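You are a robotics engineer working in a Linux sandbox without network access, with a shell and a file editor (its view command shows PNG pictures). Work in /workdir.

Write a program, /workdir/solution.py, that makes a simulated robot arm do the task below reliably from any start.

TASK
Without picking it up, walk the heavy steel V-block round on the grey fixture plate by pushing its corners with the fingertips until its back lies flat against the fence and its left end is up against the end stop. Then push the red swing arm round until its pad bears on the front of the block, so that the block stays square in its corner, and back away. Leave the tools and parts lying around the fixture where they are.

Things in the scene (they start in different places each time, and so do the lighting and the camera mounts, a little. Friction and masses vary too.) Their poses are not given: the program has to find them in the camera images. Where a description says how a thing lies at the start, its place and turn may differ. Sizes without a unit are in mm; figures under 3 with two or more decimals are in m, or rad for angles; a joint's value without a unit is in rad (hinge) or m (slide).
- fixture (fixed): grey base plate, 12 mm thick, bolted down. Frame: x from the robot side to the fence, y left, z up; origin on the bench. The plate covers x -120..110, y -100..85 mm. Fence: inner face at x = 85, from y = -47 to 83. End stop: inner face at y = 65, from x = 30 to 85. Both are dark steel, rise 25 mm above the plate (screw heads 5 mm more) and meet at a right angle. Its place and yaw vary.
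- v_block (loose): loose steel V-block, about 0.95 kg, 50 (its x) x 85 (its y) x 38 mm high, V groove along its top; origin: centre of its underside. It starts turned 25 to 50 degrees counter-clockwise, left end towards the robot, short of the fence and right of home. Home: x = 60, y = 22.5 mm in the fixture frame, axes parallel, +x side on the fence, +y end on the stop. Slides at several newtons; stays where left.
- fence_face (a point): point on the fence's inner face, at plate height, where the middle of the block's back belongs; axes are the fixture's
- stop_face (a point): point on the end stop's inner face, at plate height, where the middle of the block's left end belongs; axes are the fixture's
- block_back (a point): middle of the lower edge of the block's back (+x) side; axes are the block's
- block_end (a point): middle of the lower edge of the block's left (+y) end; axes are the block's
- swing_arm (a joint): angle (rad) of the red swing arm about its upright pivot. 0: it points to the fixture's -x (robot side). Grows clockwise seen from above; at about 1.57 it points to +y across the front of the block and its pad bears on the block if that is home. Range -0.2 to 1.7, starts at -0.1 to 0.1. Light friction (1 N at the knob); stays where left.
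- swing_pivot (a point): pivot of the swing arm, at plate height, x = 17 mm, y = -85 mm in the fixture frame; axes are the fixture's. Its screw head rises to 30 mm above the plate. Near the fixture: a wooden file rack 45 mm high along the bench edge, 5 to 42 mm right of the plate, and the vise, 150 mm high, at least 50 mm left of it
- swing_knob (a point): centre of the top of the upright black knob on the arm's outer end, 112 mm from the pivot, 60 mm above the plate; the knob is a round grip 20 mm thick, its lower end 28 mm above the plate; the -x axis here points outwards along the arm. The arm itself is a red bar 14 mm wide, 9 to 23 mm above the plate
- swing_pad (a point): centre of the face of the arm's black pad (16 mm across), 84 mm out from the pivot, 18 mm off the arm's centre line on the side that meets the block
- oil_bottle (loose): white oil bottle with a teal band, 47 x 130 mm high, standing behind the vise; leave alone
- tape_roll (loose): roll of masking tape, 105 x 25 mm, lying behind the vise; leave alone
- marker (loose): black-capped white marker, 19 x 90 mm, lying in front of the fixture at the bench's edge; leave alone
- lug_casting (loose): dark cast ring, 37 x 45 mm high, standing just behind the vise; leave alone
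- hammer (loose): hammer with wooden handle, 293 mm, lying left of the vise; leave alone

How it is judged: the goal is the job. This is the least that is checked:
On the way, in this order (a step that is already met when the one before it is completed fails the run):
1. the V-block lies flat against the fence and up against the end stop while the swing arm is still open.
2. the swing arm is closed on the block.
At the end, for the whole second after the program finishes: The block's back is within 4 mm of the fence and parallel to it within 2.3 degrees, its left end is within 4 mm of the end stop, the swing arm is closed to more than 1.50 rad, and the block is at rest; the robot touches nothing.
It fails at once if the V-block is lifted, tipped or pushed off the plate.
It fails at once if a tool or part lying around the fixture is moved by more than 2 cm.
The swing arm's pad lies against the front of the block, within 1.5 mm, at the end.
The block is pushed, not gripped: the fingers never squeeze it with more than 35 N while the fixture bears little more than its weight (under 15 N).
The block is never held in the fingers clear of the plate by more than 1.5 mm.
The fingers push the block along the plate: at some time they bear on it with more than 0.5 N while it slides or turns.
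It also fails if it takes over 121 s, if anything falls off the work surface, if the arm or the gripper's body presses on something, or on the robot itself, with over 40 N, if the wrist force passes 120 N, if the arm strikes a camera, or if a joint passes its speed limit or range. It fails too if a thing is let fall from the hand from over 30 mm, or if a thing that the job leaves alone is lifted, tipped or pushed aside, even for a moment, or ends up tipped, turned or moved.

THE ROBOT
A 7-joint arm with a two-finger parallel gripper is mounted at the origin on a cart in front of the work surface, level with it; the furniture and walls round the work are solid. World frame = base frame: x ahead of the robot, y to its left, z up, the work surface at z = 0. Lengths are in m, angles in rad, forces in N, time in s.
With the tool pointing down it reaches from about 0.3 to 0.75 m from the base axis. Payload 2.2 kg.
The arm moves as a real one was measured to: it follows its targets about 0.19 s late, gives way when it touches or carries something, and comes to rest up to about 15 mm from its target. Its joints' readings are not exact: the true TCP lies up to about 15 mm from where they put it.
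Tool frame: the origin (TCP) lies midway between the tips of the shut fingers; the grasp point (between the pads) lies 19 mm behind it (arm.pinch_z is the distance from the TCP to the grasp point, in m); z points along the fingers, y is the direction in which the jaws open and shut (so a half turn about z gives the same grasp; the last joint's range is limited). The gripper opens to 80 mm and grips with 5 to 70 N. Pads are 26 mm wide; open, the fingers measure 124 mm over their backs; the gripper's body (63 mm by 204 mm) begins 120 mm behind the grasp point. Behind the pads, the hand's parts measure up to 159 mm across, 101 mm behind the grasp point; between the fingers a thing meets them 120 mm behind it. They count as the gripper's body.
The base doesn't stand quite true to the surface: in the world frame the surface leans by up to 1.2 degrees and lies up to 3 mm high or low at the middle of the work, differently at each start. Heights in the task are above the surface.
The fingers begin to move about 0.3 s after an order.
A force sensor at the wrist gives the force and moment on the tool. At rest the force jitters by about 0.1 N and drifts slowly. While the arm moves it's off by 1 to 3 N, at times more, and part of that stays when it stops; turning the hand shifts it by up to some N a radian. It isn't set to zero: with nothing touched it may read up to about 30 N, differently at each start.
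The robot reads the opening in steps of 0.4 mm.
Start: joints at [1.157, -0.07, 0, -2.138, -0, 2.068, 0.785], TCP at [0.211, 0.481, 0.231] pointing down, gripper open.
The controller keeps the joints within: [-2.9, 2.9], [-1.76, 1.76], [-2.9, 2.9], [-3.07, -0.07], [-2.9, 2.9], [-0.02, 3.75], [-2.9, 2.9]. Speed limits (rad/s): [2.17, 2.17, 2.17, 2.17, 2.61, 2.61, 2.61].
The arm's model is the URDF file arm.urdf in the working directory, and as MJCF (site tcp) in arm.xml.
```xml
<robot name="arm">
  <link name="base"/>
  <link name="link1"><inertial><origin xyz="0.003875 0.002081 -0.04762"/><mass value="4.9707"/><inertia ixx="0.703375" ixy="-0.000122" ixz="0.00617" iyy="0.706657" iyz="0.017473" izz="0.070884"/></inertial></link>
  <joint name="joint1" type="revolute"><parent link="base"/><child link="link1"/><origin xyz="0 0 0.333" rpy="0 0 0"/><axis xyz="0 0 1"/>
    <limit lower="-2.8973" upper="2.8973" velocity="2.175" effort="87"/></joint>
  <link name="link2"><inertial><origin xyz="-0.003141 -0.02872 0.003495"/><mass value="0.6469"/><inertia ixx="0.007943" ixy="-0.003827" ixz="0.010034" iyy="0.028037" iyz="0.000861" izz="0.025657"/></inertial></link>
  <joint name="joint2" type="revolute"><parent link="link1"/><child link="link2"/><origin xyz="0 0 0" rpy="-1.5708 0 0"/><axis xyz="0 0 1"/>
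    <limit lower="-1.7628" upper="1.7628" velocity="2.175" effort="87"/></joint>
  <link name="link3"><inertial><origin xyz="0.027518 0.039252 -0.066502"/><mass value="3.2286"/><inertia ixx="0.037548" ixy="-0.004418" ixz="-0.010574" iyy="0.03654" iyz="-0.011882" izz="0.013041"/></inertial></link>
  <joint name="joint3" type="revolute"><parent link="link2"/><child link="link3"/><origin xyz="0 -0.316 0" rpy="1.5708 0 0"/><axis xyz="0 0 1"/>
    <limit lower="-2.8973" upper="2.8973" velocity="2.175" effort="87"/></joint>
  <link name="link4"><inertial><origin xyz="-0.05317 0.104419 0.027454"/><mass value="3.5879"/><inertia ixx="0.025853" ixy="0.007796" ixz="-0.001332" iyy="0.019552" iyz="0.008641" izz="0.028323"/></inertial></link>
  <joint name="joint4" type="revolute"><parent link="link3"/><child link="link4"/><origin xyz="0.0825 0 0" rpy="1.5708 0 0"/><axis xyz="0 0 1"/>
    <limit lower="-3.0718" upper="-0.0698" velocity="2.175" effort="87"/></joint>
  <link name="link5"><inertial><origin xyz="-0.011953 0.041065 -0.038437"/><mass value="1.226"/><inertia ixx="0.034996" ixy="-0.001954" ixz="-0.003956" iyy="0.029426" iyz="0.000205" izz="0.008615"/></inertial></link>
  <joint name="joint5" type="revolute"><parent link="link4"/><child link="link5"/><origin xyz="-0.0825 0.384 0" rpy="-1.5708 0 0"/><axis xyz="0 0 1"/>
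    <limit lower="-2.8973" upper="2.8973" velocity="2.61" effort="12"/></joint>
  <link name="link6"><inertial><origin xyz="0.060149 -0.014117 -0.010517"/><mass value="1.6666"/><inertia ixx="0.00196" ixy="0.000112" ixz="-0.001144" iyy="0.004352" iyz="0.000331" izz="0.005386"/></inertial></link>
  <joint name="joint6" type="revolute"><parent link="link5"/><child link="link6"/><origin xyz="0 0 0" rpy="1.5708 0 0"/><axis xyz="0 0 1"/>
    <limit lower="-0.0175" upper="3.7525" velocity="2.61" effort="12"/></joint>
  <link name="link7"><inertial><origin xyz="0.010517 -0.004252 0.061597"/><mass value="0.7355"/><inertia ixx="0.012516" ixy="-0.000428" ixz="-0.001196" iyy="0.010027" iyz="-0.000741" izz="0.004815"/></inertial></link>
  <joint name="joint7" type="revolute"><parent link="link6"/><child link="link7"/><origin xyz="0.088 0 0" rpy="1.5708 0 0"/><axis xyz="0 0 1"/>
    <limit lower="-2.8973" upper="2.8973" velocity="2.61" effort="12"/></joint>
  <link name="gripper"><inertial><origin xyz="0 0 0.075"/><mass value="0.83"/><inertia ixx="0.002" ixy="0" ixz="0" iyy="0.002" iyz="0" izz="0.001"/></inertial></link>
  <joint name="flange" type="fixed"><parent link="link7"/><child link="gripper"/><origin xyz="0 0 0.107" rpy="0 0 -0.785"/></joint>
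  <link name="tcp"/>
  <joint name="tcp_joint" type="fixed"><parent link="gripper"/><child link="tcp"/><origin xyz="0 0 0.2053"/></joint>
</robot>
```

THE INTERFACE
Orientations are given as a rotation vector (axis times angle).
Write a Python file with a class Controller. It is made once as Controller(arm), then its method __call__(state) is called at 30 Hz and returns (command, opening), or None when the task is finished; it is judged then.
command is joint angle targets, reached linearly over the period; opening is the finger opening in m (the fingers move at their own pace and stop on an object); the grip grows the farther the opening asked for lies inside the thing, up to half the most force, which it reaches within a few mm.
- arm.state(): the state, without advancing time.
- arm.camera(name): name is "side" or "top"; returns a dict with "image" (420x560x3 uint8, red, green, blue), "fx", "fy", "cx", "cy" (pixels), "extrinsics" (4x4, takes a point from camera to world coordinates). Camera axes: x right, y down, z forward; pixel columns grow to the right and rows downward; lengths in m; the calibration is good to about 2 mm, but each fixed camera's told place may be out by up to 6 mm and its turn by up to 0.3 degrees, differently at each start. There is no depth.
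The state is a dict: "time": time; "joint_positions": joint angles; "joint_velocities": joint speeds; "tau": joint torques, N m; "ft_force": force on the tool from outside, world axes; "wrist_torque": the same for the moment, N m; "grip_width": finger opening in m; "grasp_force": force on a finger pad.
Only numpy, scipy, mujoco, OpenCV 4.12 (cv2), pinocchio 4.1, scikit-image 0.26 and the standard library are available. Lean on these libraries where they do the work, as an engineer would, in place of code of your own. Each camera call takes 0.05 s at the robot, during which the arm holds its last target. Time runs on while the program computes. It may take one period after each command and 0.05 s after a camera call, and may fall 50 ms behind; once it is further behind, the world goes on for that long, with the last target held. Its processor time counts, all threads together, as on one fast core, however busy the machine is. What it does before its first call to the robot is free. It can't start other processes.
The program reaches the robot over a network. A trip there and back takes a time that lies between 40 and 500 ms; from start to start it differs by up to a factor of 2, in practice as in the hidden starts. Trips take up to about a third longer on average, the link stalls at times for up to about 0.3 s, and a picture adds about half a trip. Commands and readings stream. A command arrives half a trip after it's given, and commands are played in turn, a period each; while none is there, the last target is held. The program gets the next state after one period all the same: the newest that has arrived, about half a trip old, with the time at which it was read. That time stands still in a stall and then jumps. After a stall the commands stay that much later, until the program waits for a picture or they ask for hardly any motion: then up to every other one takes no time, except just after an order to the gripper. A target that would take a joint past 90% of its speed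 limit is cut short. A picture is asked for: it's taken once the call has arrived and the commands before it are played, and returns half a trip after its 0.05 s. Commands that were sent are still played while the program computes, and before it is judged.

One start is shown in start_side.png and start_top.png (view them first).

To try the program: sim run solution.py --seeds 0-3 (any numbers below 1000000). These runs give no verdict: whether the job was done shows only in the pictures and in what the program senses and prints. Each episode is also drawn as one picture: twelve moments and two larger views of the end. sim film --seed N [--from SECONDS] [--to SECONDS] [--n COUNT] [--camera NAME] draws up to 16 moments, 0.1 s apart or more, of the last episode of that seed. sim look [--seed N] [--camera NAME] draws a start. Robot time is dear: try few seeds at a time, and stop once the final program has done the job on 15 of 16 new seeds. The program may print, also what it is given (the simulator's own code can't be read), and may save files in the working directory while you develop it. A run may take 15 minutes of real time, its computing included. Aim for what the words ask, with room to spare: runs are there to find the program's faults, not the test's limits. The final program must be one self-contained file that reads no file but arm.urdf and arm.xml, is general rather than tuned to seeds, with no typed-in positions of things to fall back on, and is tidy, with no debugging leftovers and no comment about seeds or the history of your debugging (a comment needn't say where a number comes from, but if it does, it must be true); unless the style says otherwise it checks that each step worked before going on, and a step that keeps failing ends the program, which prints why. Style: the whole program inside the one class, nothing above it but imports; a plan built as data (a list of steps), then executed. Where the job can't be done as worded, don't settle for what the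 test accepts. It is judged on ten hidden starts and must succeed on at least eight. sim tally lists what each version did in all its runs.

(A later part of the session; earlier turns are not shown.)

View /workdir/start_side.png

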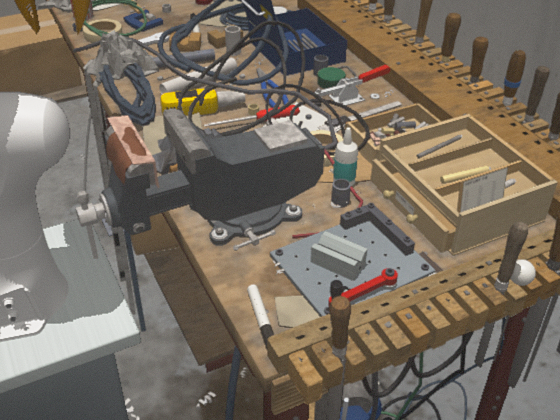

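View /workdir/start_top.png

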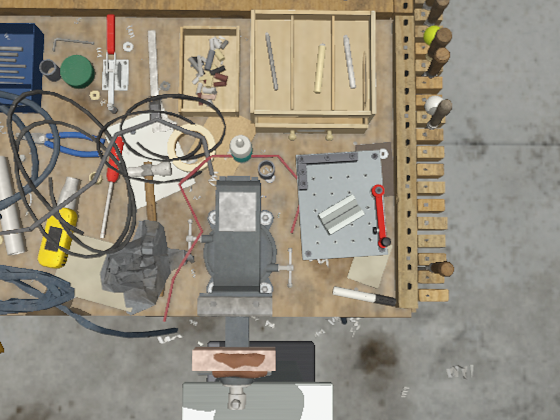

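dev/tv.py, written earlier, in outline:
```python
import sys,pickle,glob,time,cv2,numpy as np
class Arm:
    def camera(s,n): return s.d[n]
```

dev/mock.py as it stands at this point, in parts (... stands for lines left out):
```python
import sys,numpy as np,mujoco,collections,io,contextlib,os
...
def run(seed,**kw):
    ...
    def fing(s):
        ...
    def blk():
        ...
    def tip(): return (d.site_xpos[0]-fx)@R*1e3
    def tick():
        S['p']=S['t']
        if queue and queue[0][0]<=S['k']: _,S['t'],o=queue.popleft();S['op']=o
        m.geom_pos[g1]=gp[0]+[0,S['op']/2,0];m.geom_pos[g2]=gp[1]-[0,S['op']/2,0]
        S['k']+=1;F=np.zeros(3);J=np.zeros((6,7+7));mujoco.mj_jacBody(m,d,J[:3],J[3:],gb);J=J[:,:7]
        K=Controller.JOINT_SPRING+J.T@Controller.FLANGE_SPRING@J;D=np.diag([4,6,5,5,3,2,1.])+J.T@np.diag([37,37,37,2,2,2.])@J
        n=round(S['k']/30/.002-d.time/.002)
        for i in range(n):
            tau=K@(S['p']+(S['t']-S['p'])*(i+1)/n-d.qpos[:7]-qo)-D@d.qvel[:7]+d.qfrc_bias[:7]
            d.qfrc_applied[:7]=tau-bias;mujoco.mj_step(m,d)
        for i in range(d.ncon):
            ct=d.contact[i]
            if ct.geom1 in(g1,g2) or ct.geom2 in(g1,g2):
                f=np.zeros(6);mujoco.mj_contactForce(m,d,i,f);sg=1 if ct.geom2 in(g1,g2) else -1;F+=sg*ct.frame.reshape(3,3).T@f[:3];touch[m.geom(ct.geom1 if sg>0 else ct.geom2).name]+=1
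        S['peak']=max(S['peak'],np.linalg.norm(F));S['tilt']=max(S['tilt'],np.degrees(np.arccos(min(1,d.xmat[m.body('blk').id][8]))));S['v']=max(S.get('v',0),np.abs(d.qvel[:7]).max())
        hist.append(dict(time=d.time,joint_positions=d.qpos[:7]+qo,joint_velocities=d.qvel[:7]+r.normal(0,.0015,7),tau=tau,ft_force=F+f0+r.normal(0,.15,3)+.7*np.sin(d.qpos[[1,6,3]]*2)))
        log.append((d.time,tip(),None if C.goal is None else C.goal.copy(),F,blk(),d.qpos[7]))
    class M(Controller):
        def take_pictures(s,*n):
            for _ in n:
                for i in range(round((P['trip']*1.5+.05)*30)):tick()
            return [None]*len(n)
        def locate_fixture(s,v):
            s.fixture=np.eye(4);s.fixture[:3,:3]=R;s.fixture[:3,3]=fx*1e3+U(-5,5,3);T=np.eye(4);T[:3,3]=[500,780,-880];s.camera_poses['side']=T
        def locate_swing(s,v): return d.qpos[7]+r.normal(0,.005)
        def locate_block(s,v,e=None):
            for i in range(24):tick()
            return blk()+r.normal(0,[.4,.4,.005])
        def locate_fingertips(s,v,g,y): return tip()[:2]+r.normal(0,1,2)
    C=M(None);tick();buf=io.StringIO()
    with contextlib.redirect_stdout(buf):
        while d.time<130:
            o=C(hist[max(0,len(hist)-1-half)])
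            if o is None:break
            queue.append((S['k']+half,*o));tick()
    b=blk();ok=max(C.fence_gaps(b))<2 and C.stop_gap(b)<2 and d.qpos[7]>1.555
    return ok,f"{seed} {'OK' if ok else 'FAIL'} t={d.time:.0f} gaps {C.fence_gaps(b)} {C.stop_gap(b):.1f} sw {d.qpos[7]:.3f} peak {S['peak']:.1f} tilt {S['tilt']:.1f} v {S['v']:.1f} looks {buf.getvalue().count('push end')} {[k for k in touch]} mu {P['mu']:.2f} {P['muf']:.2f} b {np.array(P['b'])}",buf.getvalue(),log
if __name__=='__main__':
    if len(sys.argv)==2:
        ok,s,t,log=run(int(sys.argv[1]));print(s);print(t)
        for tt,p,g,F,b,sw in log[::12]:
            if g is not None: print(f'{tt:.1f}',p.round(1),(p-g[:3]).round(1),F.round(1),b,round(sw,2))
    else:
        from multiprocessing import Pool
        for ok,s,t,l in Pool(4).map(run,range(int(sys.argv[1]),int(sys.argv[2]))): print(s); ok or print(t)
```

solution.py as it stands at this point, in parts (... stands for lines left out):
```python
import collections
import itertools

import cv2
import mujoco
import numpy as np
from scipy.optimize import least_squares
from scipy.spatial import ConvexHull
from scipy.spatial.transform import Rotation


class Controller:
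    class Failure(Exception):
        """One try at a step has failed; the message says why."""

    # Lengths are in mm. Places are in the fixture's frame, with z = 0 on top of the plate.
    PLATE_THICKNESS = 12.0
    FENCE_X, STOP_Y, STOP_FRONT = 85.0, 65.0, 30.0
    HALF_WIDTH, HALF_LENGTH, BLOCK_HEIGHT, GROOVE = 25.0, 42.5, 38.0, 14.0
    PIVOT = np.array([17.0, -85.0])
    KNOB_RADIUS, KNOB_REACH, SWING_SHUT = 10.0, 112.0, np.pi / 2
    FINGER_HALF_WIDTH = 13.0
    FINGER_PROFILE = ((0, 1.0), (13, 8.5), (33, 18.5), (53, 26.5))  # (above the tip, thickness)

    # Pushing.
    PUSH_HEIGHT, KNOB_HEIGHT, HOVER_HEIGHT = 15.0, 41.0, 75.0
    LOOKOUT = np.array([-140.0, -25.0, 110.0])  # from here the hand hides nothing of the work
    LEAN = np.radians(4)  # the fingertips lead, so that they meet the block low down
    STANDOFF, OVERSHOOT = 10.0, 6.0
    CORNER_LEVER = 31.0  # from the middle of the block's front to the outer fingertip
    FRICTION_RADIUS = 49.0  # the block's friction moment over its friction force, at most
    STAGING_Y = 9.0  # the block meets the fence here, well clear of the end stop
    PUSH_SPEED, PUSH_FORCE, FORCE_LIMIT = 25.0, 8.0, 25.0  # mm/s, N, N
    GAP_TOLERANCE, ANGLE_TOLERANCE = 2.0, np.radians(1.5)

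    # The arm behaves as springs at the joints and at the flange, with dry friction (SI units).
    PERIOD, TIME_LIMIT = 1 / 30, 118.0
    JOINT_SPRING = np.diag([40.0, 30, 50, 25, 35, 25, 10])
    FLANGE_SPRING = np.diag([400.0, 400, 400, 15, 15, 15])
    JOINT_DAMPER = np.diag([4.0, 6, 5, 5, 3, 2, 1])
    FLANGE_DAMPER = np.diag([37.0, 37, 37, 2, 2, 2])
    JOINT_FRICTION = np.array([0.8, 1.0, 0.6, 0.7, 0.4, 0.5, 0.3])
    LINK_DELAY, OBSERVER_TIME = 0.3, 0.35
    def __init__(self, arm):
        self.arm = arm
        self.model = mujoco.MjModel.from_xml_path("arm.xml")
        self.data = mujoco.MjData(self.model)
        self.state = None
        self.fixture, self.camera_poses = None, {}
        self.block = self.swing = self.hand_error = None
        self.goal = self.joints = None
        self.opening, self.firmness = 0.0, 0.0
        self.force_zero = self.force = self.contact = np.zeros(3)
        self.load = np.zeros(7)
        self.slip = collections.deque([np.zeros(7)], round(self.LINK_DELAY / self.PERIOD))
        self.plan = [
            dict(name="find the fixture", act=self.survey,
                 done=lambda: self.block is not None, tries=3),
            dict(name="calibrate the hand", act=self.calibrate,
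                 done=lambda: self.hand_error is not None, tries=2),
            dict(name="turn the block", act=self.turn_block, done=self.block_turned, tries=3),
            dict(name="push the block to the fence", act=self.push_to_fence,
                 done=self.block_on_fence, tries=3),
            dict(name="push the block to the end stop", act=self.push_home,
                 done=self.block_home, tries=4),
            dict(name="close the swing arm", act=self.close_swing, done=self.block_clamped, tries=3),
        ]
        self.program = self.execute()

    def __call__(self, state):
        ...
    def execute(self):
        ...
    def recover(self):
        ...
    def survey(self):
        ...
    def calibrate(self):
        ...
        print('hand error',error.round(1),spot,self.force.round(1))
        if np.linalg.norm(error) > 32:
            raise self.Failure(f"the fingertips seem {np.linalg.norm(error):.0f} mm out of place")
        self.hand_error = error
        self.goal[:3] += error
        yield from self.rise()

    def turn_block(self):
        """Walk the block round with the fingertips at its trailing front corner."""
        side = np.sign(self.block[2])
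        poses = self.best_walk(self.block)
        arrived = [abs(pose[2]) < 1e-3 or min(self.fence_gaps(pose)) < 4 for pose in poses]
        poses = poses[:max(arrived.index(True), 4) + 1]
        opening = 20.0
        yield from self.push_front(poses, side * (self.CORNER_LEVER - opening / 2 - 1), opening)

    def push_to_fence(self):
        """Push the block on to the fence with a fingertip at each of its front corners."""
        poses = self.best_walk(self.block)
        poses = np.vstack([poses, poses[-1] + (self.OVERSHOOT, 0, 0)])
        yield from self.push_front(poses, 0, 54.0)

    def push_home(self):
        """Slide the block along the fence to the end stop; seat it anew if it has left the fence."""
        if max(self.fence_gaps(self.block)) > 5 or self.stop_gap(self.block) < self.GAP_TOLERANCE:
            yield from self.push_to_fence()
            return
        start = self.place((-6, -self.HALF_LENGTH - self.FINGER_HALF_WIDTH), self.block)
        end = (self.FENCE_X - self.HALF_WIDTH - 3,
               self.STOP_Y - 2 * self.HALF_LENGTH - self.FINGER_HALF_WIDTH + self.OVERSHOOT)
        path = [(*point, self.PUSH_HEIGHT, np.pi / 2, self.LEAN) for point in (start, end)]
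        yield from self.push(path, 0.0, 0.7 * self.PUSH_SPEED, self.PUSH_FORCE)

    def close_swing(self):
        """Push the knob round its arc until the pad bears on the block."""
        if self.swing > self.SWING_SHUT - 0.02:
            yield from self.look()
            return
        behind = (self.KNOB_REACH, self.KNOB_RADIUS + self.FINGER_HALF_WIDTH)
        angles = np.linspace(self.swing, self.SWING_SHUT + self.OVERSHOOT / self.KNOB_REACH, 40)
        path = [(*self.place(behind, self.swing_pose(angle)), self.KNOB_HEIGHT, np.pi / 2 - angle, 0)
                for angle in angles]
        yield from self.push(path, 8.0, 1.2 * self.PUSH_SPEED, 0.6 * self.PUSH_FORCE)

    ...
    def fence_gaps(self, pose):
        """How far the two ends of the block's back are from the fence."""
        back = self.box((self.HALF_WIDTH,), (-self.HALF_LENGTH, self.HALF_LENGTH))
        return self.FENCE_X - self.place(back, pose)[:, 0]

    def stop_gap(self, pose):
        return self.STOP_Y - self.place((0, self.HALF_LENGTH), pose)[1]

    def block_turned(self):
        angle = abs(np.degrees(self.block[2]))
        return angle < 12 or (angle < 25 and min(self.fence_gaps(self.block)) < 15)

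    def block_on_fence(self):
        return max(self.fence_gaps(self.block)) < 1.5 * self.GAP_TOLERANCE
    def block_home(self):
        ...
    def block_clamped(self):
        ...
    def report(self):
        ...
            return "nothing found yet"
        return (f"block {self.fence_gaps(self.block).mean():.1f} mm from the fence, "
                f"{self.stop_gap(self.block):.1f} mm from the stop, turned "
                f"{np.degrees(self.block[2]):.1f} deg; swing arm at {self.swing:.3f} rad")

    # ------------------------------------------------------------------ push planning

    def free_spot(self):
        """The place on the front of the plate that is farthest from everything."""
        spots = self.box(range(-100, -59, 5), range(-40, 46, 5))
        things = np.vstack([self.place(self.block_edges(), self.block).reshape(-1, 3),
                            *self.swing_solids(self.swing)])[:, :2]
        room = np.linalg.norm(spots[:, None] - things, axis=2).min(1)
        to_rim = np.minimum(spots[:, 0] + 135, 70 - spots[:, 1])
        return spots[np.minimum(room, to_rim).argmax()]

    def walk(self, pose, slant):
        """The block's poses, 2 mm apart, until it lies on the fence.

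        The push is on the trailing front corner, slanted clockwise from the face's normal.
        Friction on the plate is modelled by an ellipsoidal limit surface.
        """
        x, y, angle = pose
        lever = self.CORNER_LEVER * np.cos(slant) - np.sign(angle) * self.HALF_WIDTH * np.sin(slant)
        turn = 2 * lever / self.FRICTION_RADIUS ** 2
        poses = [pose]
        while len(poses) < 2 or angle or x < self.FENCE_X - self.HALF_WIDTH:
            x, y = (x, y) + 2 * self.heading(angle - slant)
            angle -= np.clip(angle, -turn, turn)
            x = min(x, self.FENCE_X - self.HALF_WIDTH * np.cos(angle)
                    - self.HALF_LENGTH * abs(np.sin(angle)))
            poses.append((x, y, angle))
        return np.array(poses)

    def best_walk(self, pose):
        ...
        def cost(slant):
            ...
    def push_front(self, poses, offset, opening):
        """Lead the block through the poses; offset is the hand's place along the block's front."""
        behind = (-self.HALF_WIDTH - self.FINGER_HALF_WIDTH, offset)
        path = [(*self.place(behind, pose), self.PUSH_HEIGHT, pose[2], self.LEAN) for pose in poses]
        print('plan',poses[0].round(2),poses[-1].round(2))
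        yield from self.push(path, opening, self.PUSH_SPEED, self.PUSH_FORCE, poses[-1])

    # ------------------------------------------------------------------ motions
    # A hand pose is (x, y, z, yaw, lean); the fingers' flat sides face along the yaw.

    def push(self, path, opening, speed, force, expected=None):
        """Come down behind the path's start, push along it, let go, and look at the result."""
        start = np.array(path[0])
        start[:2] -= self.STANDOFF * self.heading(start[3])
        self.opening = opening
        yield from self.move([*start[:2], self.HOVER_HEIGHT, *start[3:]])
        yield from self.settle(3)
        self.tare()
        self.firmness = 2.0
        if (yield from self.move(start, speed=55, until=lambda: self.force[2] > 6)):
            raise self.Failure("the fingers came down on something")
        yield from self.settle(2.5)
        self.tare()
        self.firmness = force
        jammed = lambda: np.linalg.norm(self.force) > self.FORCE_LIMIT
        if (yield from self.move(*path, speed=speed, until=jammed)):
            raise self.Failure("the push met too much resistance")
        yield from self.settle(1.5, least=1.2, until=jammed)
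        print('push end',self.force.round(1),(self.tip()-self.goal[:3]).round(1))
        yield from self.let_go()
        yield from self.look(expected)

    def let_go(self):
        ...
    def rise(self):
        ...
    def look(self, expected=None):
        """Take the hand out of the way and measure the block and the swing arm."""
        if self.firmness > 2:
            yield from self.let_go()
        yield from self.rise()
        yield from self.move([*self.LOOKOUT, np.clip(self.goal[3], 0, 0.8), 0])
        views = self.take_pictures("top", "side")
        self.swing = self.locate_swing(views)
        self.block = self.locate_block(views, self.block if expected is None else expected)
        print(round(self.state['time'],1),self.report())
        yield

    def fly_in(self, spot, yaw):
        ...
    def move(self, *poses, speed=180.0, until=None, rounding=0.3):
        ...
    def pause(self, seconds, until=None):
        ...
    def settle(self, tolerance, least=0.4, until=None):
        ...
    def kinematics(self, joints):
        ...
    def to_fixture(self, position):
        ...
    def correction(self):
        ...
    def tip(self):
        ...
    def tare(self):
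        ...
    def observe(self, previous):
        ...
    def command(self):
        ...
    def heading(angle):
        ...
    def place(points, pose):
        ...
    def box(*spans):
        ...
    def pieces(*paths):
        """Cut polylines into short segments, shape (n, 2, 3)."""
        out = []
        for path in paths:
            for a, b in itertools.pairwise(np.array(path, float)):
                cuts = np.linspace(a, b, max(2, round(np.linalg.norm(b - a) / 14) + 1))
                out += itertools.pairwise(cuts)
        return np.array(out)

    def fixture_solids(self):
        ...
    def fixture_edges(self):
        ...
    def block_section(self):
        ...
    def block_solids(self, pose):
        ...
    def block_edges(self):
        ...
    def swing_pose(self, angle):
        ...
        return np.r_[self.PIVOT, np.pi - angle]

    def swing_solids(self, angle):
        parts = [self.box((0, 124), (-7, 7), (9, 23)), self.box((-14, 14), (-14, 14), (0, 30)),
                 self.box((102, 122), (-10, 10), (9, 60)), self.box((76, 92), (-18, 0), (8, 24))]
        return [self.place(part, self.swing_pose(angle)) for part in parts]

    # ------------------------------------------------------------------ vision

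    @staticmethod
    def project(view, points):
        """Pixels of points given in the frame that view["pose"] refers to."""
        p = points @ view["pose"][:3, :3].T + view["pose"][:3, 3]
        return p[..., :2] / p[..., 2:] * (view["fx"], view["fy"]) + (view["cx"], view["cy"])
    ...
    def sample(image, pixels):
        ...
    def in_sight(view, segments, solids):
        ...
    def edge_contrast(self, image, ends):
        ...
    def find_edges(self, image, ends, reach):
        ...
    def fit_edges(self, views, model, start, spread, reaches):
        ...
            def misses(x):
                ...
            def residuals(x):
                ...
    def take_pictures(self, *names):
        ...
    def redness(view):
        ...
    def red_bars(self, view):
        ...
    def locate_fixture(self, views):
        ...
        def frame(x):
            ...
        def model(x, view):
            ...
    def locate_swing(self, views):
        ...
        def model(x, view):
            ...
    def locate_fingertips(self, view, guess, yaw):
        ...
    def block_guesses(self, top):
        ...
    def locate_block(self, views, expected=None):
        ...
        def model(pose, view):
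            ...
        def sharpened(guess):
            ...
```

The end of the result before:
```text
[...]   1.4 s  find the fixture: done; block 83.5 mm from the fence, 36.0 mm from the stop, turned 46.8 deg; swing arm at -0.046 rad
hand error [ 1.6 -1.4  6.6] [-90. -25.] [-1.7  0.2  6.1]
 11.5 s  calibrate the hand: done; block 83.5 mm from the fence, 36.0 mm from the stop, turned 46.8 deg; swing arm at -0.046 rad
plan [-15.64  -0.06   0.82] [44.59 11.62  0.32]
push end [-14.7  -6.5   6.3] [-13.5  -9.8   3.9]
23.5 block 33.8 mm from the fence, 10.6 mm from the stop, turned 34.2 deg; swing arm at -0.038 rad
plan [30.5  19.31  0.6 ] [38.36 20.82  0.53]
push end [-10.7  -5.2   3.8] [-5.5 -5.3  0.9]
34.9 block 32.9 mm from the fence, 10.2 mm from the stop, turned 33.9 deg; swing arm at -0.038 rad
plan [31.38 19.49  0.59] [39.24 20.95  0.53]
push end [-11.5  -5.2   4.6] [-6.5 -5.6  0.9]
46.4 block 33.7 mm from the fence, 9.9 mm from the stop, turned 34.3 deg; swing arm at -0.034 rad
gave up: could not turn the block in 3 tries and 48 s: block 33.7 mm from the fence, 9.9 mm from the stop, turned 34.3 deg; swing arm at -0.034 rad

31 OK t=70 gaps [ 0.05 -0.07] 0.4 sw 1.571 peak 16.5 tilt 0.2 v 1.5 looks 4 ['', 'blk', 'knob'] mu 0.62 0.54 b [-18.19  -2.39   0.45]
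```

```bash
cd /workdir; python - <<'E'
s=open('solution.py').read()
def cut(a,b,new):
    global s
    i=s.index(a);j=s.index(b,i);s=s[:i]+new+s[j:]
s=s.replace('''            dict(name="turn the block", act=self.turn_block, done=self.block_turned, tries=3),
''','''            dict(name="turn the block by its back corner", act=self.push_back_corner,
                 done=self.room_to_turn, tries=2),
            dict(name="turn the block by its front corner", act=self.push_front_corner,
                 done=self.block_turned, tries=3),
''')
cut("    def turn_block","    def push_home",'''    def push_back_corner(self):
        """Turn the block away from the end stop, until there is room to finish the turn."""
        swing = np.vstack([self.place(self.swing_outline(), self.swing_pose(self.swing))])
        poses = self.walk(self.block, -1)
        for count, pose in enumerate(poses[3:], 4):
            outline = self.place(self.block_edges(), pose).reshape(-1, 3)[:, :2]
            if (self.walk(pose, 1)[-1, 1] < self.STAGING_Y - 6 or cdist(outline, swing).min() < 10):
                break
        yield from self.push_corner(poses[:count], -1)

    def push_front_corner(self):
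        """Turn the block square while it moves towards the fence."""
        yield from self.push_corner(self.walk(self.block, 1), 1)

    def push_to_fence(self):
        """Push the block on to the fence with a fingertip near each of its front corners."""
        x, y, _ = self.block
        seated = self.FENCE_X - self.HALF_WIDTH
        aside = np.clip(self.STAGING_Y - y, -0.25 * max(seated - x, 0), 0)
        poses = [self.block, (seated, y + aside, 0), (seated + self.OVERSHOOT, y + aside, 0)]
        behind = (-self.HALF_WIDTH - self.FINGER_HALF_WIDTH, 0)
        path = [(*self.place(behind, pose), self.PUSH_HEIGHT, pose[2], self.LEAN) for pose in poses]
        yield from self.push(path, 1, 54.0, self.PUSH_FORCE, poses[1])

''')
s=s.replace("swing = np.vstack([self.place(self.swing_outline(), self.swing_pose(self.swing))])","swing = self.swing_outline()")
s=s.replace("self.push(path, 0.0, 0.7 * self.PUSH_SPEED, self.PUSH_FORCE)","self.push(path, 1, 0.0, self.PUSH_FORCE, (*self.HOME, 0))")
s=s.replace("self.push(path, 8.0, 1.2 * self.PUSH_SPEED, 0.6 * self.PUSH_FORCE)","self.push(path, 1, 8.0, 0.6 * self.PUSH_FORCE, self.block)")
s=s.replace("    PIVOT = np","    HOME = np.array([60.0, 22.5])\n    PIVOT = np")
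s=s.replace("seated = self.FENCE_X - self.HALF_WIDTH","seated = self.HOME[0]")
s=s.replace('''        end = (self.FENCE_X - self.HALF_WIDTH - 3,
               self.STOP_Y - 2 * self.HALF_LENGTH - self.FINGER_HALF_WIDTH + self.OVERSHOOT)
''','''        end = self.HOME + (-3, self.OVERSHOOT - self.HALF_LENGTH - self.FINGER_HALF_WIDTH)
''')
s=s.replace('''    def block_turned(self):''','''    def room_to_turn(self):
        return self.block_turned() or self.walk(self.block, 1)[-1, 1] < self.STAGING_Y + 2

    def block_turned(self):''')
cut("    def free_spot","    # ------------------------------------------------------------------ motions",'''    def free_spot(self):
        """The place on the front of the plate that is farthest from everything."""
        spots = self.box(range(-100, -59, 5), range(-40, 46, 5))
        block = self.place(self.block_edges(), self.block).reshape(-1, 3)[:, :2]
        room = cdist(spots, np.vstack([block, self.swing_outline()])).min(1)
        to_rim = np.minimum(spots[:, 0] + 135, 70 - spots[:, 1])
        return spots[np.minimum(room, to_rim).argmax()]

    def walk(self, pose, sense):
        """The block's poses, 2 mm apart, as a push on a corner turns it square or on to the fence.

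        sense is 1 for a push on the front and -1 for a push on the back. The rate of turn is
        that of an ellipsoidal limit surface for the friction on the plate.
        """
        turn = 2 * self.CORNER_LEVER / self.FRICTION_RADIUS ** 2
        poses = [pose]
        while len(poses) < 5 or (poses[-1][2] and min(self.fence_gaps(poses[-1])) > 4):
            x, y, angle = poses[-1]
            poses.append((*(x, y) + 2 * sense * self.heading(angle), angle - np.clip(angle, -turn, turn)))
        return np.array(poses)

''')
s=s.replace("*(x, y) + 2 * sense * self.heading(angle),","*((x, y) + 2 * sense * self.heading(angle)),")
cut("    def push(self","    def rise",'''    def push_corner(self, poses, sense):
        """Lead the block through the poses with the fingertips at one corner."""
        opening = 16.0
        lever = np.sign(self.block[2]) * (self.CORNER_LEVER - opening / 2)
        behind = sense * np.array([-self.HALF_WIDTH - self.FINGER_HALF_WIDTH, lever])
        path = [(*self.place(behind, pose), self.PUSH_HEIGHT, pose[2], sense * self.LEAN)
                for pose in poses]
        print('plan',poses[0].round(2),poses[-1].round(2))
        yield from self.push(path, sense, opening, self.PUSH_FORCE, poses[-1])

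    def push(self, path, sense, opening, force, expected):
        """Come down behind the path's start, push along it, let go, and look at the result.

        sense is 1 to push along the hand's yaw and -1 against it; expected is the block's pose
        afterwards if all goes well.
        """
        def jammed():
            return np.linalg.norm(self.force) > self.FORCE_LIMIT

        start = np.array(path[0])
        start[:2] -= sense * self.STANDOFF * self.heading(start[3])
        self.opening = opening
        yield from self.move([*start[:2], self.HOVER_HEIGHT, *start[3:]])
        yield from self.settle(3)
        self.tare()
        if (yield from self.move(start, speed=55, until=lambda: self.force[2] > 6)):
            raise self.Failure("the fingers came down on something")
        yield from self.settle(2.5)
        self.tare()
        self.firmness = force
        stuck = yield from self.move(*path, speed=self.PUSH_SPEED, until=jammed)
        if not stuck:
            yield from self.settle(2, least=0.8, until=jammed)
        print('push end',self.force.round(1),(self.tip()-self.goal[:3]).round(1))
        yield from self.let_go(sense)
        if stuck:
            raise self.Failure("the push met too much resistance")
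        yield from self.look(expected)

    def let_go(self, sense):
        """Back straight off from whatever the fingers were pushing."""
        self.firmness = self.FREE_FORCE
        back = self.goal.copy()
        back[:2] = self.tip()[:2] - sense * 7 * self.heading(back[3])
        yield from self.move(back, speed=40)
        yield from self.pause(1.0, until=lambda: np.linalg.norm(self.force[:2]) < 2)

''')
s=s.replace('''        if self.firmness > 2:
            yield from self.let_go()
''','')
s=s.replace("self.opening, self.firmness = 0.0, 0.0","self.opening, self.firmness = 0.0, self.FREE_FORCE")
s=s.replace("PUSH_SPEED, PUSH_FORCE, FORCE_LIMIT = 25.0, 8.0, 25.0  # mm/s, N, N","PUSH_SPEED = 25.0  # mm/s\n    FREE_FORCE, PUSH_FORCE, FORCE_LIMIT = 1.5, 8.0, 25.0  # N")
s=s.replace("CORNER_LEVER = 31.0","CORNER_LEVER = 32.0")
s=s.replace('''    # ------------------------------------------------------------------ vision''','''    def swing_outline(self):
        """Points along the side of the swing arm that faces the block, as it lies now."""
        side = [(0, 0), (0, -14), (14, -7), (76, -7), (76, -18), (92, -18), (92, -7), (124, -12)]
        return self.place(self.pieces(side).reshape(-1, 2), self.swing_pose(self.swing))

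    # ------------------------------------------------------------------ vision''')
s=s.replace("from scipy.spatial.transform","from scipy.spatial.distance import cdist\nfrom scipy.spatial.transform")
s=s.replace("segments, shape (n, 2, 3).","segments, each a pair of points.")
open('solution.py','w').write(s)
E
sed -i 's/print(s); ok or print(t)/print(s); ok or print(t[-900:])/' dev/mock.py
export OMP_NUM_THREADS=1; python dev/mock.py 0 40; python dev/mock.py 22 | head -24
```

```text
0 OK t=78 gaps [-0.02 -0.05] 0.1 sw 1.572 peak 23.8 tilt 0.2 v 1.5 looks 5 ['', 'blk', 'knob'] mu 0.52 0.66 b [-29.59   1.15   0.83]
1 OK t=65 gaps [-0.01 -0.01] -0.0 sw 1.571 peak 13.9 tilt 0.2 v 1.5 looks 4 ['', 'blk', 'knob'] mu 0.48 1.07 b [ -6.28 -11.89   0.62]
2 OK t=82 gaps [-0.02 -0.05] -0.0 sw 1.572 peak 18.3 tilt 0.2 v 1.6 looks 5 ['', 'blk', 'knob'] mu 0.39 0.68 b [-27.7   -4.4    0.75]
3 OK t=70 gaps [-0.02 -0.01] -0.0 sw 1.571 peak 11.9 tilt 0.1 v 1.5 looks 4 ['', 'blk', 'knob'] mu 0.33 0.64 b [-15.45 -17.55   0.63]
4 OK t=70 gaps [ 0.11 -0.07] 0.4 sw 1.570 peak 19.5 tilt 0.2 v 1.5 looks 4 ['', 'blk', 'knob'] mu 0.63 0.81 b [-27.98  -4.21   0.6 ]
5 OK t=80 gaps [ 0.06 -0.07] 1.1 sw 1.571 peak 17.0 tilt 0.2 v 1.7 looks 5 ['', 'blk', 'knob'] mu 0.58 0.98 b [-22.85 -18.6    0.6 ]
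6 OK t=79 gaps [-0.01 -0.04] -0.0 sw 1.571 peak 13.6 tilt 0.1 v 1.5 looks 5 ['', 'blk', 'knob'] mu 0.49 0.71 b [-20.64   5.67   0.71]
7 OK t=84 gaps [-0.02 -0.05] -0.0 sw 1.572 peak 27.0 tilt 0.2 v 1.6 looks 5 ['', 'blk', 'knob'] mu 0.52 1.04 b [-24.37 -12.2    0.82]
8 OK t=78 gaps [-0.02 -0.01] -0.0 sw 1.572 peak 25.4 tilt 0.2 v 1.6 looks 5 ['', 'blk', 'knob'] mu 0.41 1.09 b [-10.29   2.62   0.61]
9 OK t=84 gaps [-0.01 -0.05] -0.0 sw 1.572 peak 15.5 tilt 0.2 v 1.5 looks 5 ['', 'blk', 'knob'] mu 0.60 0.67 b [-10.56  -1.38   0.84]
10 OK t=72 gaps [-0.02 -0.02] -0.0 sw 1.572 peak 23.3 tilt 0.2 v 1.5 looks 4 ['', 'blk', 'knob'] mu 0.63 0.62 b [-26.27  -6.67   0.5 ]
11 OK t=70 gaps [-0.01 -0.03] 0.2 sw 1.571 peak 10.5 tilt 0.2 v 1.6 looks 4 ['', 'blk', 'knob'] mu 0.34 0.80 b [-29.28 -16.15   0.84]
12 OK t=64 gaps [-0.02 -0.01] -0.0 sw 1.571 peak 13.5 tilt 0.1 v 1.6 looks 4 ['', 'blk', 'knob'] mu 0.39 1.07 b [-25.52 -10.9    0.54]
13 OK t=69 gaps [-0.01 -0.04] -0.0 sw 1.571 peak 23.0 tilt 0.2 v 1.5 looks 4 ['', 'blk', 'knob'] mu 0.60 1.01 b [-23.46 -17.99   0.85]
14 OK t=82 gaps [-0.01 -0.02] -0.0 sw 1.571 peak 16.2 tilt 0.2 v 1.5 looks 5 ['', 'blk', 'knob'] mu 0.59 0.72 b [-8.5  -3.33  0.68]
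15 OK t=67 gaps [-0.03 -0.02] 0.1 sw 1.572 peak 20.8 tilt 0.2 v 1.5 looks 4 ['', 'blk', 'knob'] mu 0.54 0.99 b [-28.88  -5.14   0.5 ]
16 OK t=67 gaps [-0.01 -0.01] -0.0 sw 1.571 peak 25.6 tilt 0.2 v 1.6 looks 4 ['', 'blk', 'knob'] mu 0.50 0.76 b [-21.3   -3.84   0.45]
17 OK t=69 gaps [-0.01 -0.02] -0.0 sw 1.571 peak 13.1 tilt 0.2 v 1.5 looks 4 ['', 'blk', 'knob'] mu 0.60 0.60 b [-20.8  -14.41   0.6 ]
18 OK t=79 gaps [-0.01 -0.02] -0.0 sw 1.571 peak 29.0 tilt 0.2 v 1.5 looks 5 ['', 'blk', 'knob'] mu 0.44 0.93 b [-27.93   5.21   0.68]
19 OK t=67 gaps [-0.01 -0.03] -0.0 sw 1.571 peak 17.6 tilt 0.2 v 1.5 looks 4 ['', 'blk', 'knob'] mu 0.45 1.06 b [-28.5  -11.93   0.75]
20 OK t=67 gaps [-0.02 -0.01] 0.0 sw 1.571 peak 12.0 tilt 0.1 v 1.6 looks 4 ['', 'blk', 'knob'] mu 0.40 0.78 b [-16.93  -9.36   0.47]
21 OK t=82 gaps [-0.   -0.04] -0.0 sw 1.571 peak 16.3 tilt 0.2 v 1.5 looks 5 ['', 'blk', 'knob'] mu 0.57 0.86 b [-27.77  -3.6    0.86]
22 OK t=76 gaps [-0.01 -0.02] -0.0 sw 1.571 peak 17.2 tilt 0.2 v 1.5 looks 5 ['', 'blk', 'knob'] mu 0.43 0.62 b [-13.67  -8.06   0.87]
23 OK t=78 gaps [0.04 0.5 ] 0.1 sw 1.570 peak 22.7 tilt 0.2 v 1.6 looks 5 ['', 'blk', 'knob'] mu 0.54 0.88 b [-27.16  -3.01   0.81]
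24 OK t=79 gaps [-0.02 -0.01] -0.0 sw 1.571 peak 11.8 tilt 0.1 v 1.5 looks 5 ['', 'blk', 'knob'] mu 0.42 0.74 b [-17.34  -5.33   0.68]
25 OK t=66 gaps [0.   0.44] 0.2 sw 1.570 peak 15.7 tilt 0.2 v 1.5 looks 4 ['', 'blk', 'knob'] mu 0.36 0.50 b [-20.8  -19.95   0.52]
26 OK t=76 gaps [-0.02 -0.  ] 0.0 sw 1.571 peak 11.4 tilt 0.2 v 1.5 looks 5 ['', 'blk', 'knob'] mu 0.47 0.64 b [-12.18   1.14   0.68]
27 OK t=78 gaps [-0.01 -0.06] 0.1 sw 1.571 peak 13.2 tilt 0.1 v 1.6 looks 5 ['', 'blk', 'knob'] mu 0.54 0.69 b [-21.91   4.21   0.78]
28 OK t=73 gaps [-0.03 -0.03] -0.0 sw 1.572 peak 20.3 tilt 0.2 v 1.5 looks 4 ['', 'blk', 'knob'] mu 0.60 1.03 b [-29.2  -18.69   0.58]
29 OK t=68 gaps [-0.02 -0.01] -0.0 sw 1.571 peak 13.9 tilt 0.1 v 1.5 looks 4 ['', 'blk', 'knob'] mu 0.32 0.80 b [-23.37 -16.64   0.45]
30 OK t=78 gaps [-0.02 -0.01] 0.0 sw 1.571 peak 12.0 tilt 0.1 v 1.6 looks 5 ['', 'blk', 'knob'] mu 0.38 0.76 b [-15.18   0.35   0.81]
31 OK t=69 gaps [-0.03 -0.01] 0.3 sw 1.572 peak 14.0 tilt 0.1 v 1.5 looks 4 ['', 'blk', 'knob'] mu 0.62 0.54 b [-18.19  -2.39   0.45]
32 OK t=80 gaps [-0.01 -0.03] -0.0 sw 1.572 peak 20.8 tilt 0.2 v 1.5 looks 5 ['', 'blk', 'knob'] mu 0.36 0.84 b [-21.93  -2.15   0.86]
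33 OK t=70 gaps [-0.   -0.04] -0.0 sw 1.571 peak 22.5 tilt 0.2 v 1.5 looks 4 ['', 'blk', 'knob'] mu 0.46 0.84 b [-23.64  -4.69   0.59]
34 OK t=79 gaps [-0.02  0.02] 0.0 sw 1.571 peak 19.5 tilt 0.2 v 1.5 looks 5 ['', 'blk', 'knob'] mu 0.30 1.02 b [-13.72  -7.41   0.78]
35 OK t=70 gaps [-0.01 -0.02] -0.0 sw 1.571 peak 18.5 tilt 0.1 v 1.5 looks 4 ['', 'blk', 'knob'] mu 0.42 0.78 b [ -6.33 -17.48   0.44]
36 OK t=84 gaps [-0.02  0.  ] 0.0 sw 1.571 peak 16.2 tilt 0.1 v 1.5 looks 5 ['', 'blk', 'knob'] mu 0.36 0.74 b [-19.92  -2.24   0.66]
37 OK t=64 gaps [-0.02 -0.02] 0.2 sw 1.571 peak 15.2 tilt 0.2 v 1.4 looks 4 ['', 'blk', 'knob'] mu 0.55 0.90 b [-12.43 -11.71   0.63]
38 OK t=81 gaps [-0.01 -0.03] -0.0 sw 1.571 peak 22.1 tilt 0.4 v 1.5 looks 5 ['', 'blk', 'knob'] mu 0.47 0.65 b [-14.13   4.25   0.45]
39 OK t=78 gaps [-0.02 -0.02] -0.0 sw 1.571 peak 13.7 tilt 0.1 v 1.5 looks 5 ['', 'blk', 'knob'] mu 0.48 0.82 b [-22.34  -4.94   0.78]
22 OK t=76 gaps [-0.01 -0.02] -0.0 sw 1.571 peak 17.2 tilt 0.2 v 1.5 looks 5 ['', 'blk', 'knob'] mu 0.43 0.62 b [-13.67  -8.06   0.87]
  1.4 s  find the fixture: done; block 83.4 mm from the fence, 45.3 mm from the stop, turned 50.0 deg; swing arm at 0.073 rad
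hand error [-1.9  2.7 -1.1] [-95. -25.] [-3.   1.4  6.7]
 10.5 s  calibrate the hand: done; block 83.4 mm from the fence, 45.3 mm from the stop, turned 50.0 deg; swing arm at 0.073 rad
plan [-14.45  -7.67   0.87] [-22.75 -16.31   0.71]
push end [4.  2.7 2.4] [ 1.7 -0.3  2.4]
20.5 block 89.4 mm from the fence, 46.7 mm from the stop, turned 39.2 deg; swing arm at 0.072 rad
 21.9 s  turn the block by its back corner: done; block 89.4 mm from the fence, 46.7 mm from the stop, turned 39.2 deg; swing arm at 0.072 rad
plan [-23.75 -14.67   0.68] [24.11  2.85  0.  ]
push end [-4.2  1.4  1.9] [0.7 1.3 1.1]
32.7 block 36.8 mm from the fence, 17.2 mm from the stop, turned -3.0 deg; swing arm at 0.078 rad
 34.2 s  turn the block by its front corner: done; block 36.8 mm from the fence, 17.2 mm from the stop, turned -3.0 deg; swing arm at 0.078 rad
push end [-10.4   0.5   3.3] [-4.7  0.2  1.3]
45.2 block 0.3 mm from the fence, 16.9 mm from the stop, turned 0.1 deg; swing arm at 0.070 rad
 46.6 s  push the block to the fence: done; block 0.3 mm from the fence, 16.9 mm from the stop, turned 0.1 deg; swing arm at 0.070 rad
push end [ -0.3 -10.2   2.8] [ 1.4 -5.8  3.1]
57.5 block 0.1 mm from the fence, -0.1 mm from the stop, turned -0.1 deg; swing arm at 0.070 rad
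 58.9 s  push the block to the end stop: done; block 0.1 mm from the fence, -0.1 mm from the stop, turned -0.1 deg; swing arm at 0.070 rad
push end [-6.5 -0.2  1.8] [-3.6  0.3 -0.1]
74.6 block 0.5 mm from the fence, 0.1 mm from the stop, turned 0.1 deg; swing arm at 1.566 rad
 76.1 s  close the swing arm: done; block 0.5 mm from the fence, 0.1 mm from the stop, turned 0.1 deg; swing arm at 1.566 rad

1.6 [-268.5  629.5  219.1] [-2.6  0.2 -7.3] [0. 0. 0.] [-13.67  -8.06   0.87] 0.07
2.0 [-268.1  624.4  257.3] [ -8.8  20.5 -19.9] [0. 0. 0.] [-13.67  -8.06   0.87] 0.07
Traceback (most recent call last):
  File "/workdir/dev/mock.py", line 69, in <module>
    if g is not None: print(f'{tt:.1f}',p.round(1),(p-g[:3]).round(1),F.round(1),b,round(sw,2))
                      ~~~~~^^^^^^^^^^^^^^^^^^^^^^^^^^^^^^^^^^^^^^^^^^^^^^^^^^^^^^^^^^^^^^^^^^^^
BrokenPipeError: [Errno 32] Broken pipe
```

```bash
cd /workdir; cat > dev/wrap.py <<'E'

Base = Controller
class Controller(Base):
    def __init__(self, arm):
        super().__init__(arm); self.log=[]; self.pics=[]
    def take_pictures(self,*n):
        v=super().take_pictures(*n); self.pics.append((self.state['time'],[{k:x for k,x in a.items() if k!='tone'} for a in v])); return v
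    def __call__(self, st):
        import pickle,os
        o=super().__call__(st)
        if self.goal is not None: self.log.append((st['time'],self.tip(),self.goal.copy(),self.force.copy(),self.load.copy(),st,self.joints.copy()))
        if o is None:
            name=f'data/r{int(self.fixture[0,3]*10)}_{int(-self.fixture[1,3]*10)}.pkl';print(name)
            pickle.dump((self.log,self.pics,self.camera_poses,self.fixture,self.hand_error),open(name,'wb'))
        return o
E
cat solution.py dev/wrap.py > dev/logged.py; time sim run dev/logged.py --seeds 2-3
```

```text
seed 2: ran (67.28 s, 1.75 s of it while the program computed)
  peaks (forces smoothed over 0.04 s; joint_speed as a share of its limit): {'wrist_N': 7.8, 'joint_speed': 0.59}
  printed:
    fixture [ 5.10399e+02 -1.39379e+02  1.11830e+01  9.00000e-03 -2.00000e-03
     -1.03000e-01 -9.10000e-02  1.44900e+00  2.84900e+00  1.80200e+00
     -4.53300e+00 -1.94000e-01] 0.7686916000174212
    block [(array([-8.  , -2.  ,  0.56]), array([-8.25, -3.61,  0.56]), 0.69), (array([-8.  ,  0.  ,  0.49]), array([-8.22, -3.68,  0.56]), 0.68)]
      1.1 s  find the fixture: done; block 72.0 mm from the fence, 32.5 mm from the stop, turned 31.8 deg; swing arm at -0.016 rad
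    finger match 0.9786491394042969
    hand error [ 0.   6.  -2.8] [-85. -20.] [-3.1  0.9  7. ]
     10.1 s  calibrate the hand: done; block 72.0 mm from the fence, 32.5 mm from the stop, turned 31.8 deg; swing arm at -0.016 rad
     10.1 s  turn the block by its back corner: done; block 72.0 mm from the fence, 32.5 mm from the stop, turned 31.8 deg; swing arm at -0.016 rad
    plan [-8.25 -3.61  0.56] [31.48  8.21  0.  ]
    push end [-2.3  0.4  0.8] [-1.1 -0.6 -0. ]
    block [(array([28.  ,  8.  , -0.07]), array([27.18,  6.13, -0.1 ]), 0.74), (array([28.  ,  8.  , -0.14]), array([27.17,  6.26, -0.09]), 0.74), (array([31.48,  8.21,  0.  ]), array([27.21,  6.35, -0.1 ]), 0.75)]
    20.3 block 32.9 mm from the fence, 16.3 mm from the stop, turned -5.5 deg; swing arm at -0.022 rad
     21.6 s  turn the block by its front corner: done; block 32.9 mm from the fence, 16.3 mm from the stop, turned -5.5 deg; swing arm at -0.022 rad
    push end [-7.  -0.8  1.4] [-5.1 -3.6 -0.2]
    block [(array([58.,  4.,  0.]), array([ 5.905e+01,  5.180e+00, -2.000e-02]), 0.77), (array([58.  ,  4.  , -0.07]), array([ 5.902e+01,  5.120e+00, -2.000e-02]), 0.78), (array([60.  ,  6.35,  0.  ]), array([ 5.905e+01,  5.170e+00, -2.000e-02]), 0.77)]
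    33.3 block 1.0 mm from the fence, 17.4 mm from the stop, turned -1.4 deg; swing arm at -0.018 rad
     34.8 s  push the block to the fence: done; block 1.0 mm from the fence, 17.4 mm from the stop, turned -1.4 deg; swing arm at -0.018 rad
    push end [-1.6 -6.8  1. ] [-0.  -5.9  0.5]
    block [(array([60., 22.,  0.]), array([59.89, 23.04,  0.  ]), 0.77), (array([ 68.  , -32.  ,   1.26]), array([ 70.06, -23.  ,   1.18]), 0.25), (array([60. , 22.5,  0. ]), array([59.93, 23.07,  0.  ]), 0.77)]
    46.6 block 0.1 mm from the fence, -0.6 mm from the stop, turned 0.1 deg; swing arm at -0.014 rad
     48.0 s  push the block to the end stop: done; block 0.1 mm from the fence, -0.6 mm from the stop, turned 0.1 deg; swing arm at -0.014 rad
    push end [-4.   1.4  1.3] [-3.5 -0.2  0.2]
    block [(array([ 16.  , -52.  ,  -0.07]), array([ 25.58, -60.44,  -0.16]), 0.3), (array([ 10.  , -54.  ,   0.07]), array([ 16.73, -45.81,   0.17]), 0.29), (array([59.93, 23.07,  0.  ]), array([59.84, 23.02,  0.  ]), 0.78)]
    64.6 block 0.2 mm from the fence, -0.5 mm from the stop, turned 0.0 deg; swing arm at 1.562 rad
     65.7 s  close the swing arm: done; block 0.2 mm from the fence, -0.5 mm from the stop, turned 0.0 deg; swing arm at 1.562 rad
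    data/r5103_1393.pkl
seed 3: ran (82.62 s, 2.49 s of it while the program computed)
  peaks (forces smoothed over 0.04 s; joint_speed as a share of its limit): {'wrist_N': 8.96, 'joint_speed': 0.56}
  printed:
    fixture [ 4.98559e+02 -1.51638e+02  1.05270e+01 -0.00000e+00 -1.50000e-02
      1.30000e-02  8.10000e-01  1.37500e+00  4.78700e+00 -8.30000e-01
     -1.36800e+00  4.42100e+00] 0.7703734580355721
    block [(array([-10.  ,   0.  ,   0.77]), array([-13.28,   3.52,   0.75]), 0.73), (array([-10. ,   0. ,   0.7]), array([-13.28,   3.48,   0.75]), 0.72)]
      1.2 s  find the fixture: done; block 80.0 mm from the fence, 30.5 mm from the stop, turned 43.2 deg; swing arm at 0.052 rad
    finger match 0.9818738102912903
    hand error [-3.   0.5 -2. ] [-90. -20.] [-3.7  1.5  7.9]
     11.1 s  calibrate the hand: done; block 80.0 mm from the fence, 30.5 mm from the stop, turned 43.2 deg; swing arm at 0.052 rad
    plan [-13.28   3.52   0.75] [-27.62  -7.3    0.51]
    push end [ 1.6 -0.  -0. ] [-2.7 -0.8  0.4]
    block [(array([-30.  ,  -8.  ,   0.42]), array([-30.29,  -5.22,   0.39]), 0.71), (array([-30.  ,  -8.  ,   0.35]), array([-30.34,  -5.18,   0.39]), 0.72), (array([-27.62,  -7.3 ,   0.51]), array([-30.26,  -5.22,   0.39]), 0.71)]
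    21.9 block 92.2 mm from the fence, 30.8 mm from the stop, turned 22.2 deg; swing arm at 0.051 rad
     23.2 s  turn the block by its back corner: done; block 92.2 mm from the fence, 30.8 mm from the stop, turned 22.2 deg; swing arm at 0.051 rad
    plan [-30.34  -5.18   0.39] [-1.14  0.76  0.  ]
    push end [-1.5  0.5  0.8] [-2.6  0.8  0.9]
    block [(array([-8.  , -2.  , -0.07]), array([-6.93, -0.17, -0.09]), 0.72), (array([-6.  , -2.  , -0.14]), array([-6.9 , -0.17, -0.09]), 0.72), (array([-1.14,  0.76,  0.  ]), array([-6.94, -0.1 , -0.09]), 0.72)]
    34.4 block 67.0 mm from the fence, 22.8 mm from the stop, turned -5.0 deg; swing arm at 0.052 rad
     35.8 s  turn the block by its front corner: done; block 67.0 mm from the fence, 22.8 mm from the stop, turned -5.0 deg; swing arm at 0.052 rad
    push end [-4.4 -0.   1.4] [-4.9  0.1  1. ]
    block [(array([58.,  0.,  0.]), array([ 5.927e+01,  3.000e+00, -2.000e-02]), 0.72), (array([58.  ,  0.  , -0.07]), array([ 5.928e+01,  2.980e+00, -2.000e-02]), 0.73), (array([60. , -0.1,  0. ]), array([ 5.928e+01,  2.930e+00, -2.000e-02]), 0.73)]
    48.8 block 0.7 mm from the fence, 19.5 mm from the stop, turned -1.4 deg; swing arm at 0.052 rad
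     50.0 s  push the block to the fence: done; block 0.7 mm from the fence, 19.5 mm from the stop, turned -1.4 deg; swing arm at 0.052 rad
    push end [ 0.9 -7.6 -1.5] [-1.8 -4.8  0.5]
    block [(array([60., 22.,  0.]), array([ 5.992e+01,  2.240e+01, -1.000e-02]), 0.74), (array([-72.  , -50.  ,   0.56]), array([-80.29, -59.31,   0.49]), 0.29), (array([60. , 22.5,  0. ]), array([ 5.992e+01,  2.239e+01, -1.000e-02]), 0.73)]
    61.9 block 0.1 mm from the fence, 0.1 mm from the stop, turned -0.5 deg; swing arm at 0.046 rad
     63.3 s  push the block to the end stop: done; block 0.1 mm from the fence, 0.1 mm from the stop, turned -0.5 deg; swing arm at 0.046 rad
    push end [-1.9  1.8  0.4] [-3.6  0.9  0.9]
    block [(array([ 16.  , -52.  ,  -0.07]), array([ 2.585e+01, -4.917e+01,  4.000e-02]), 0.25), (array([20., -6.,  0.]), array([ 28.27, -14.85,  -0.11]), 0.3), (array([ 5.992e+01,  2.240e+01, -1.000e-02]), array([ 5.986e+01,  2.259e+01, -1.000e-02]), 0.74)]
    79.9 block 0.1 mm from the fence, -0.1 mm from the stop, turned -0.7 deg; swing arm at 1.568 rad
     81.1 s  close the swing arm: done; block 0.1 mm from the fence, -0.1 mm from the stop, turned -0.7 deg; swing arm at 1.568 rad
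    data/r4985_1516.pkl
seed 2 drawn, picture: /workdir/pics/film_13_2.png
seed 3 drawn, picture: /workdir/pics/film_13_3.png
2 run

real	2m25.416s
user	0m0.040s
sys	0m0.000s
```

View /workdir/pics/film_13_3.png

```bash
cd /workdir; cat > dev/lg.py <<'E'
import sys,pickle,numpy as np,cv2
sys.path[:0]=['dev','.'];from tv import *
np.set_printoptions(suppress=True,linewidth=200,precision=1)
log,pics,cp,fx,he=pickle.load(open(sys.argv[1],'rb'))
for t,p,g,F,l,st,q in log[::9]:
    if g[2]<76: print(f'{t:.1f}',p.round(1),(p-g[:3]).round(1),F.round(1),l.round(1),((st['joint_positions']-q)*1e3).round())
out=[]
for t,V in pics:
    if len(V)==2:
        row=[]
        for v in V:
            v['pose']=cp[v['name']];c=Controller.project(v,np.array([0,0,10.])).astype(int);row.append(cv2.resize(v['image'][c[1]-70:c[1]+70,c[0]-80:c[0]+80,::-1],None,fx=2.2,fy=2.2,interpolation=cv2.INTER_CUBIC))
        out.append(np.vstack(row))
cv2.imwrite('/tmp/a.png',np.hstack(out))
E
python dev/lg.py data/r4985_1516.pkl
```

View /tmp/a.png

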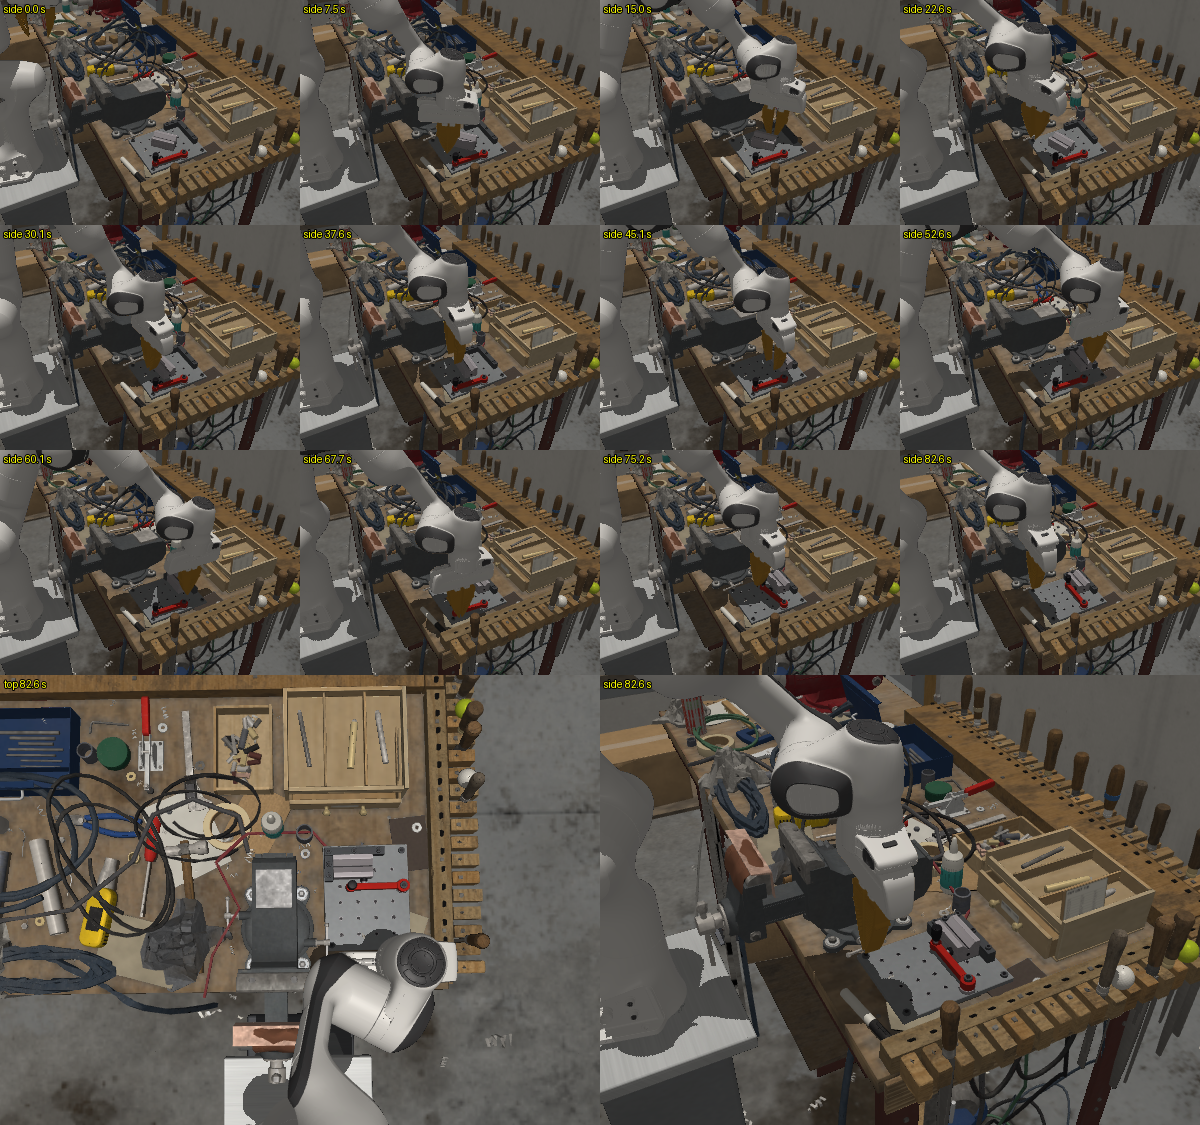

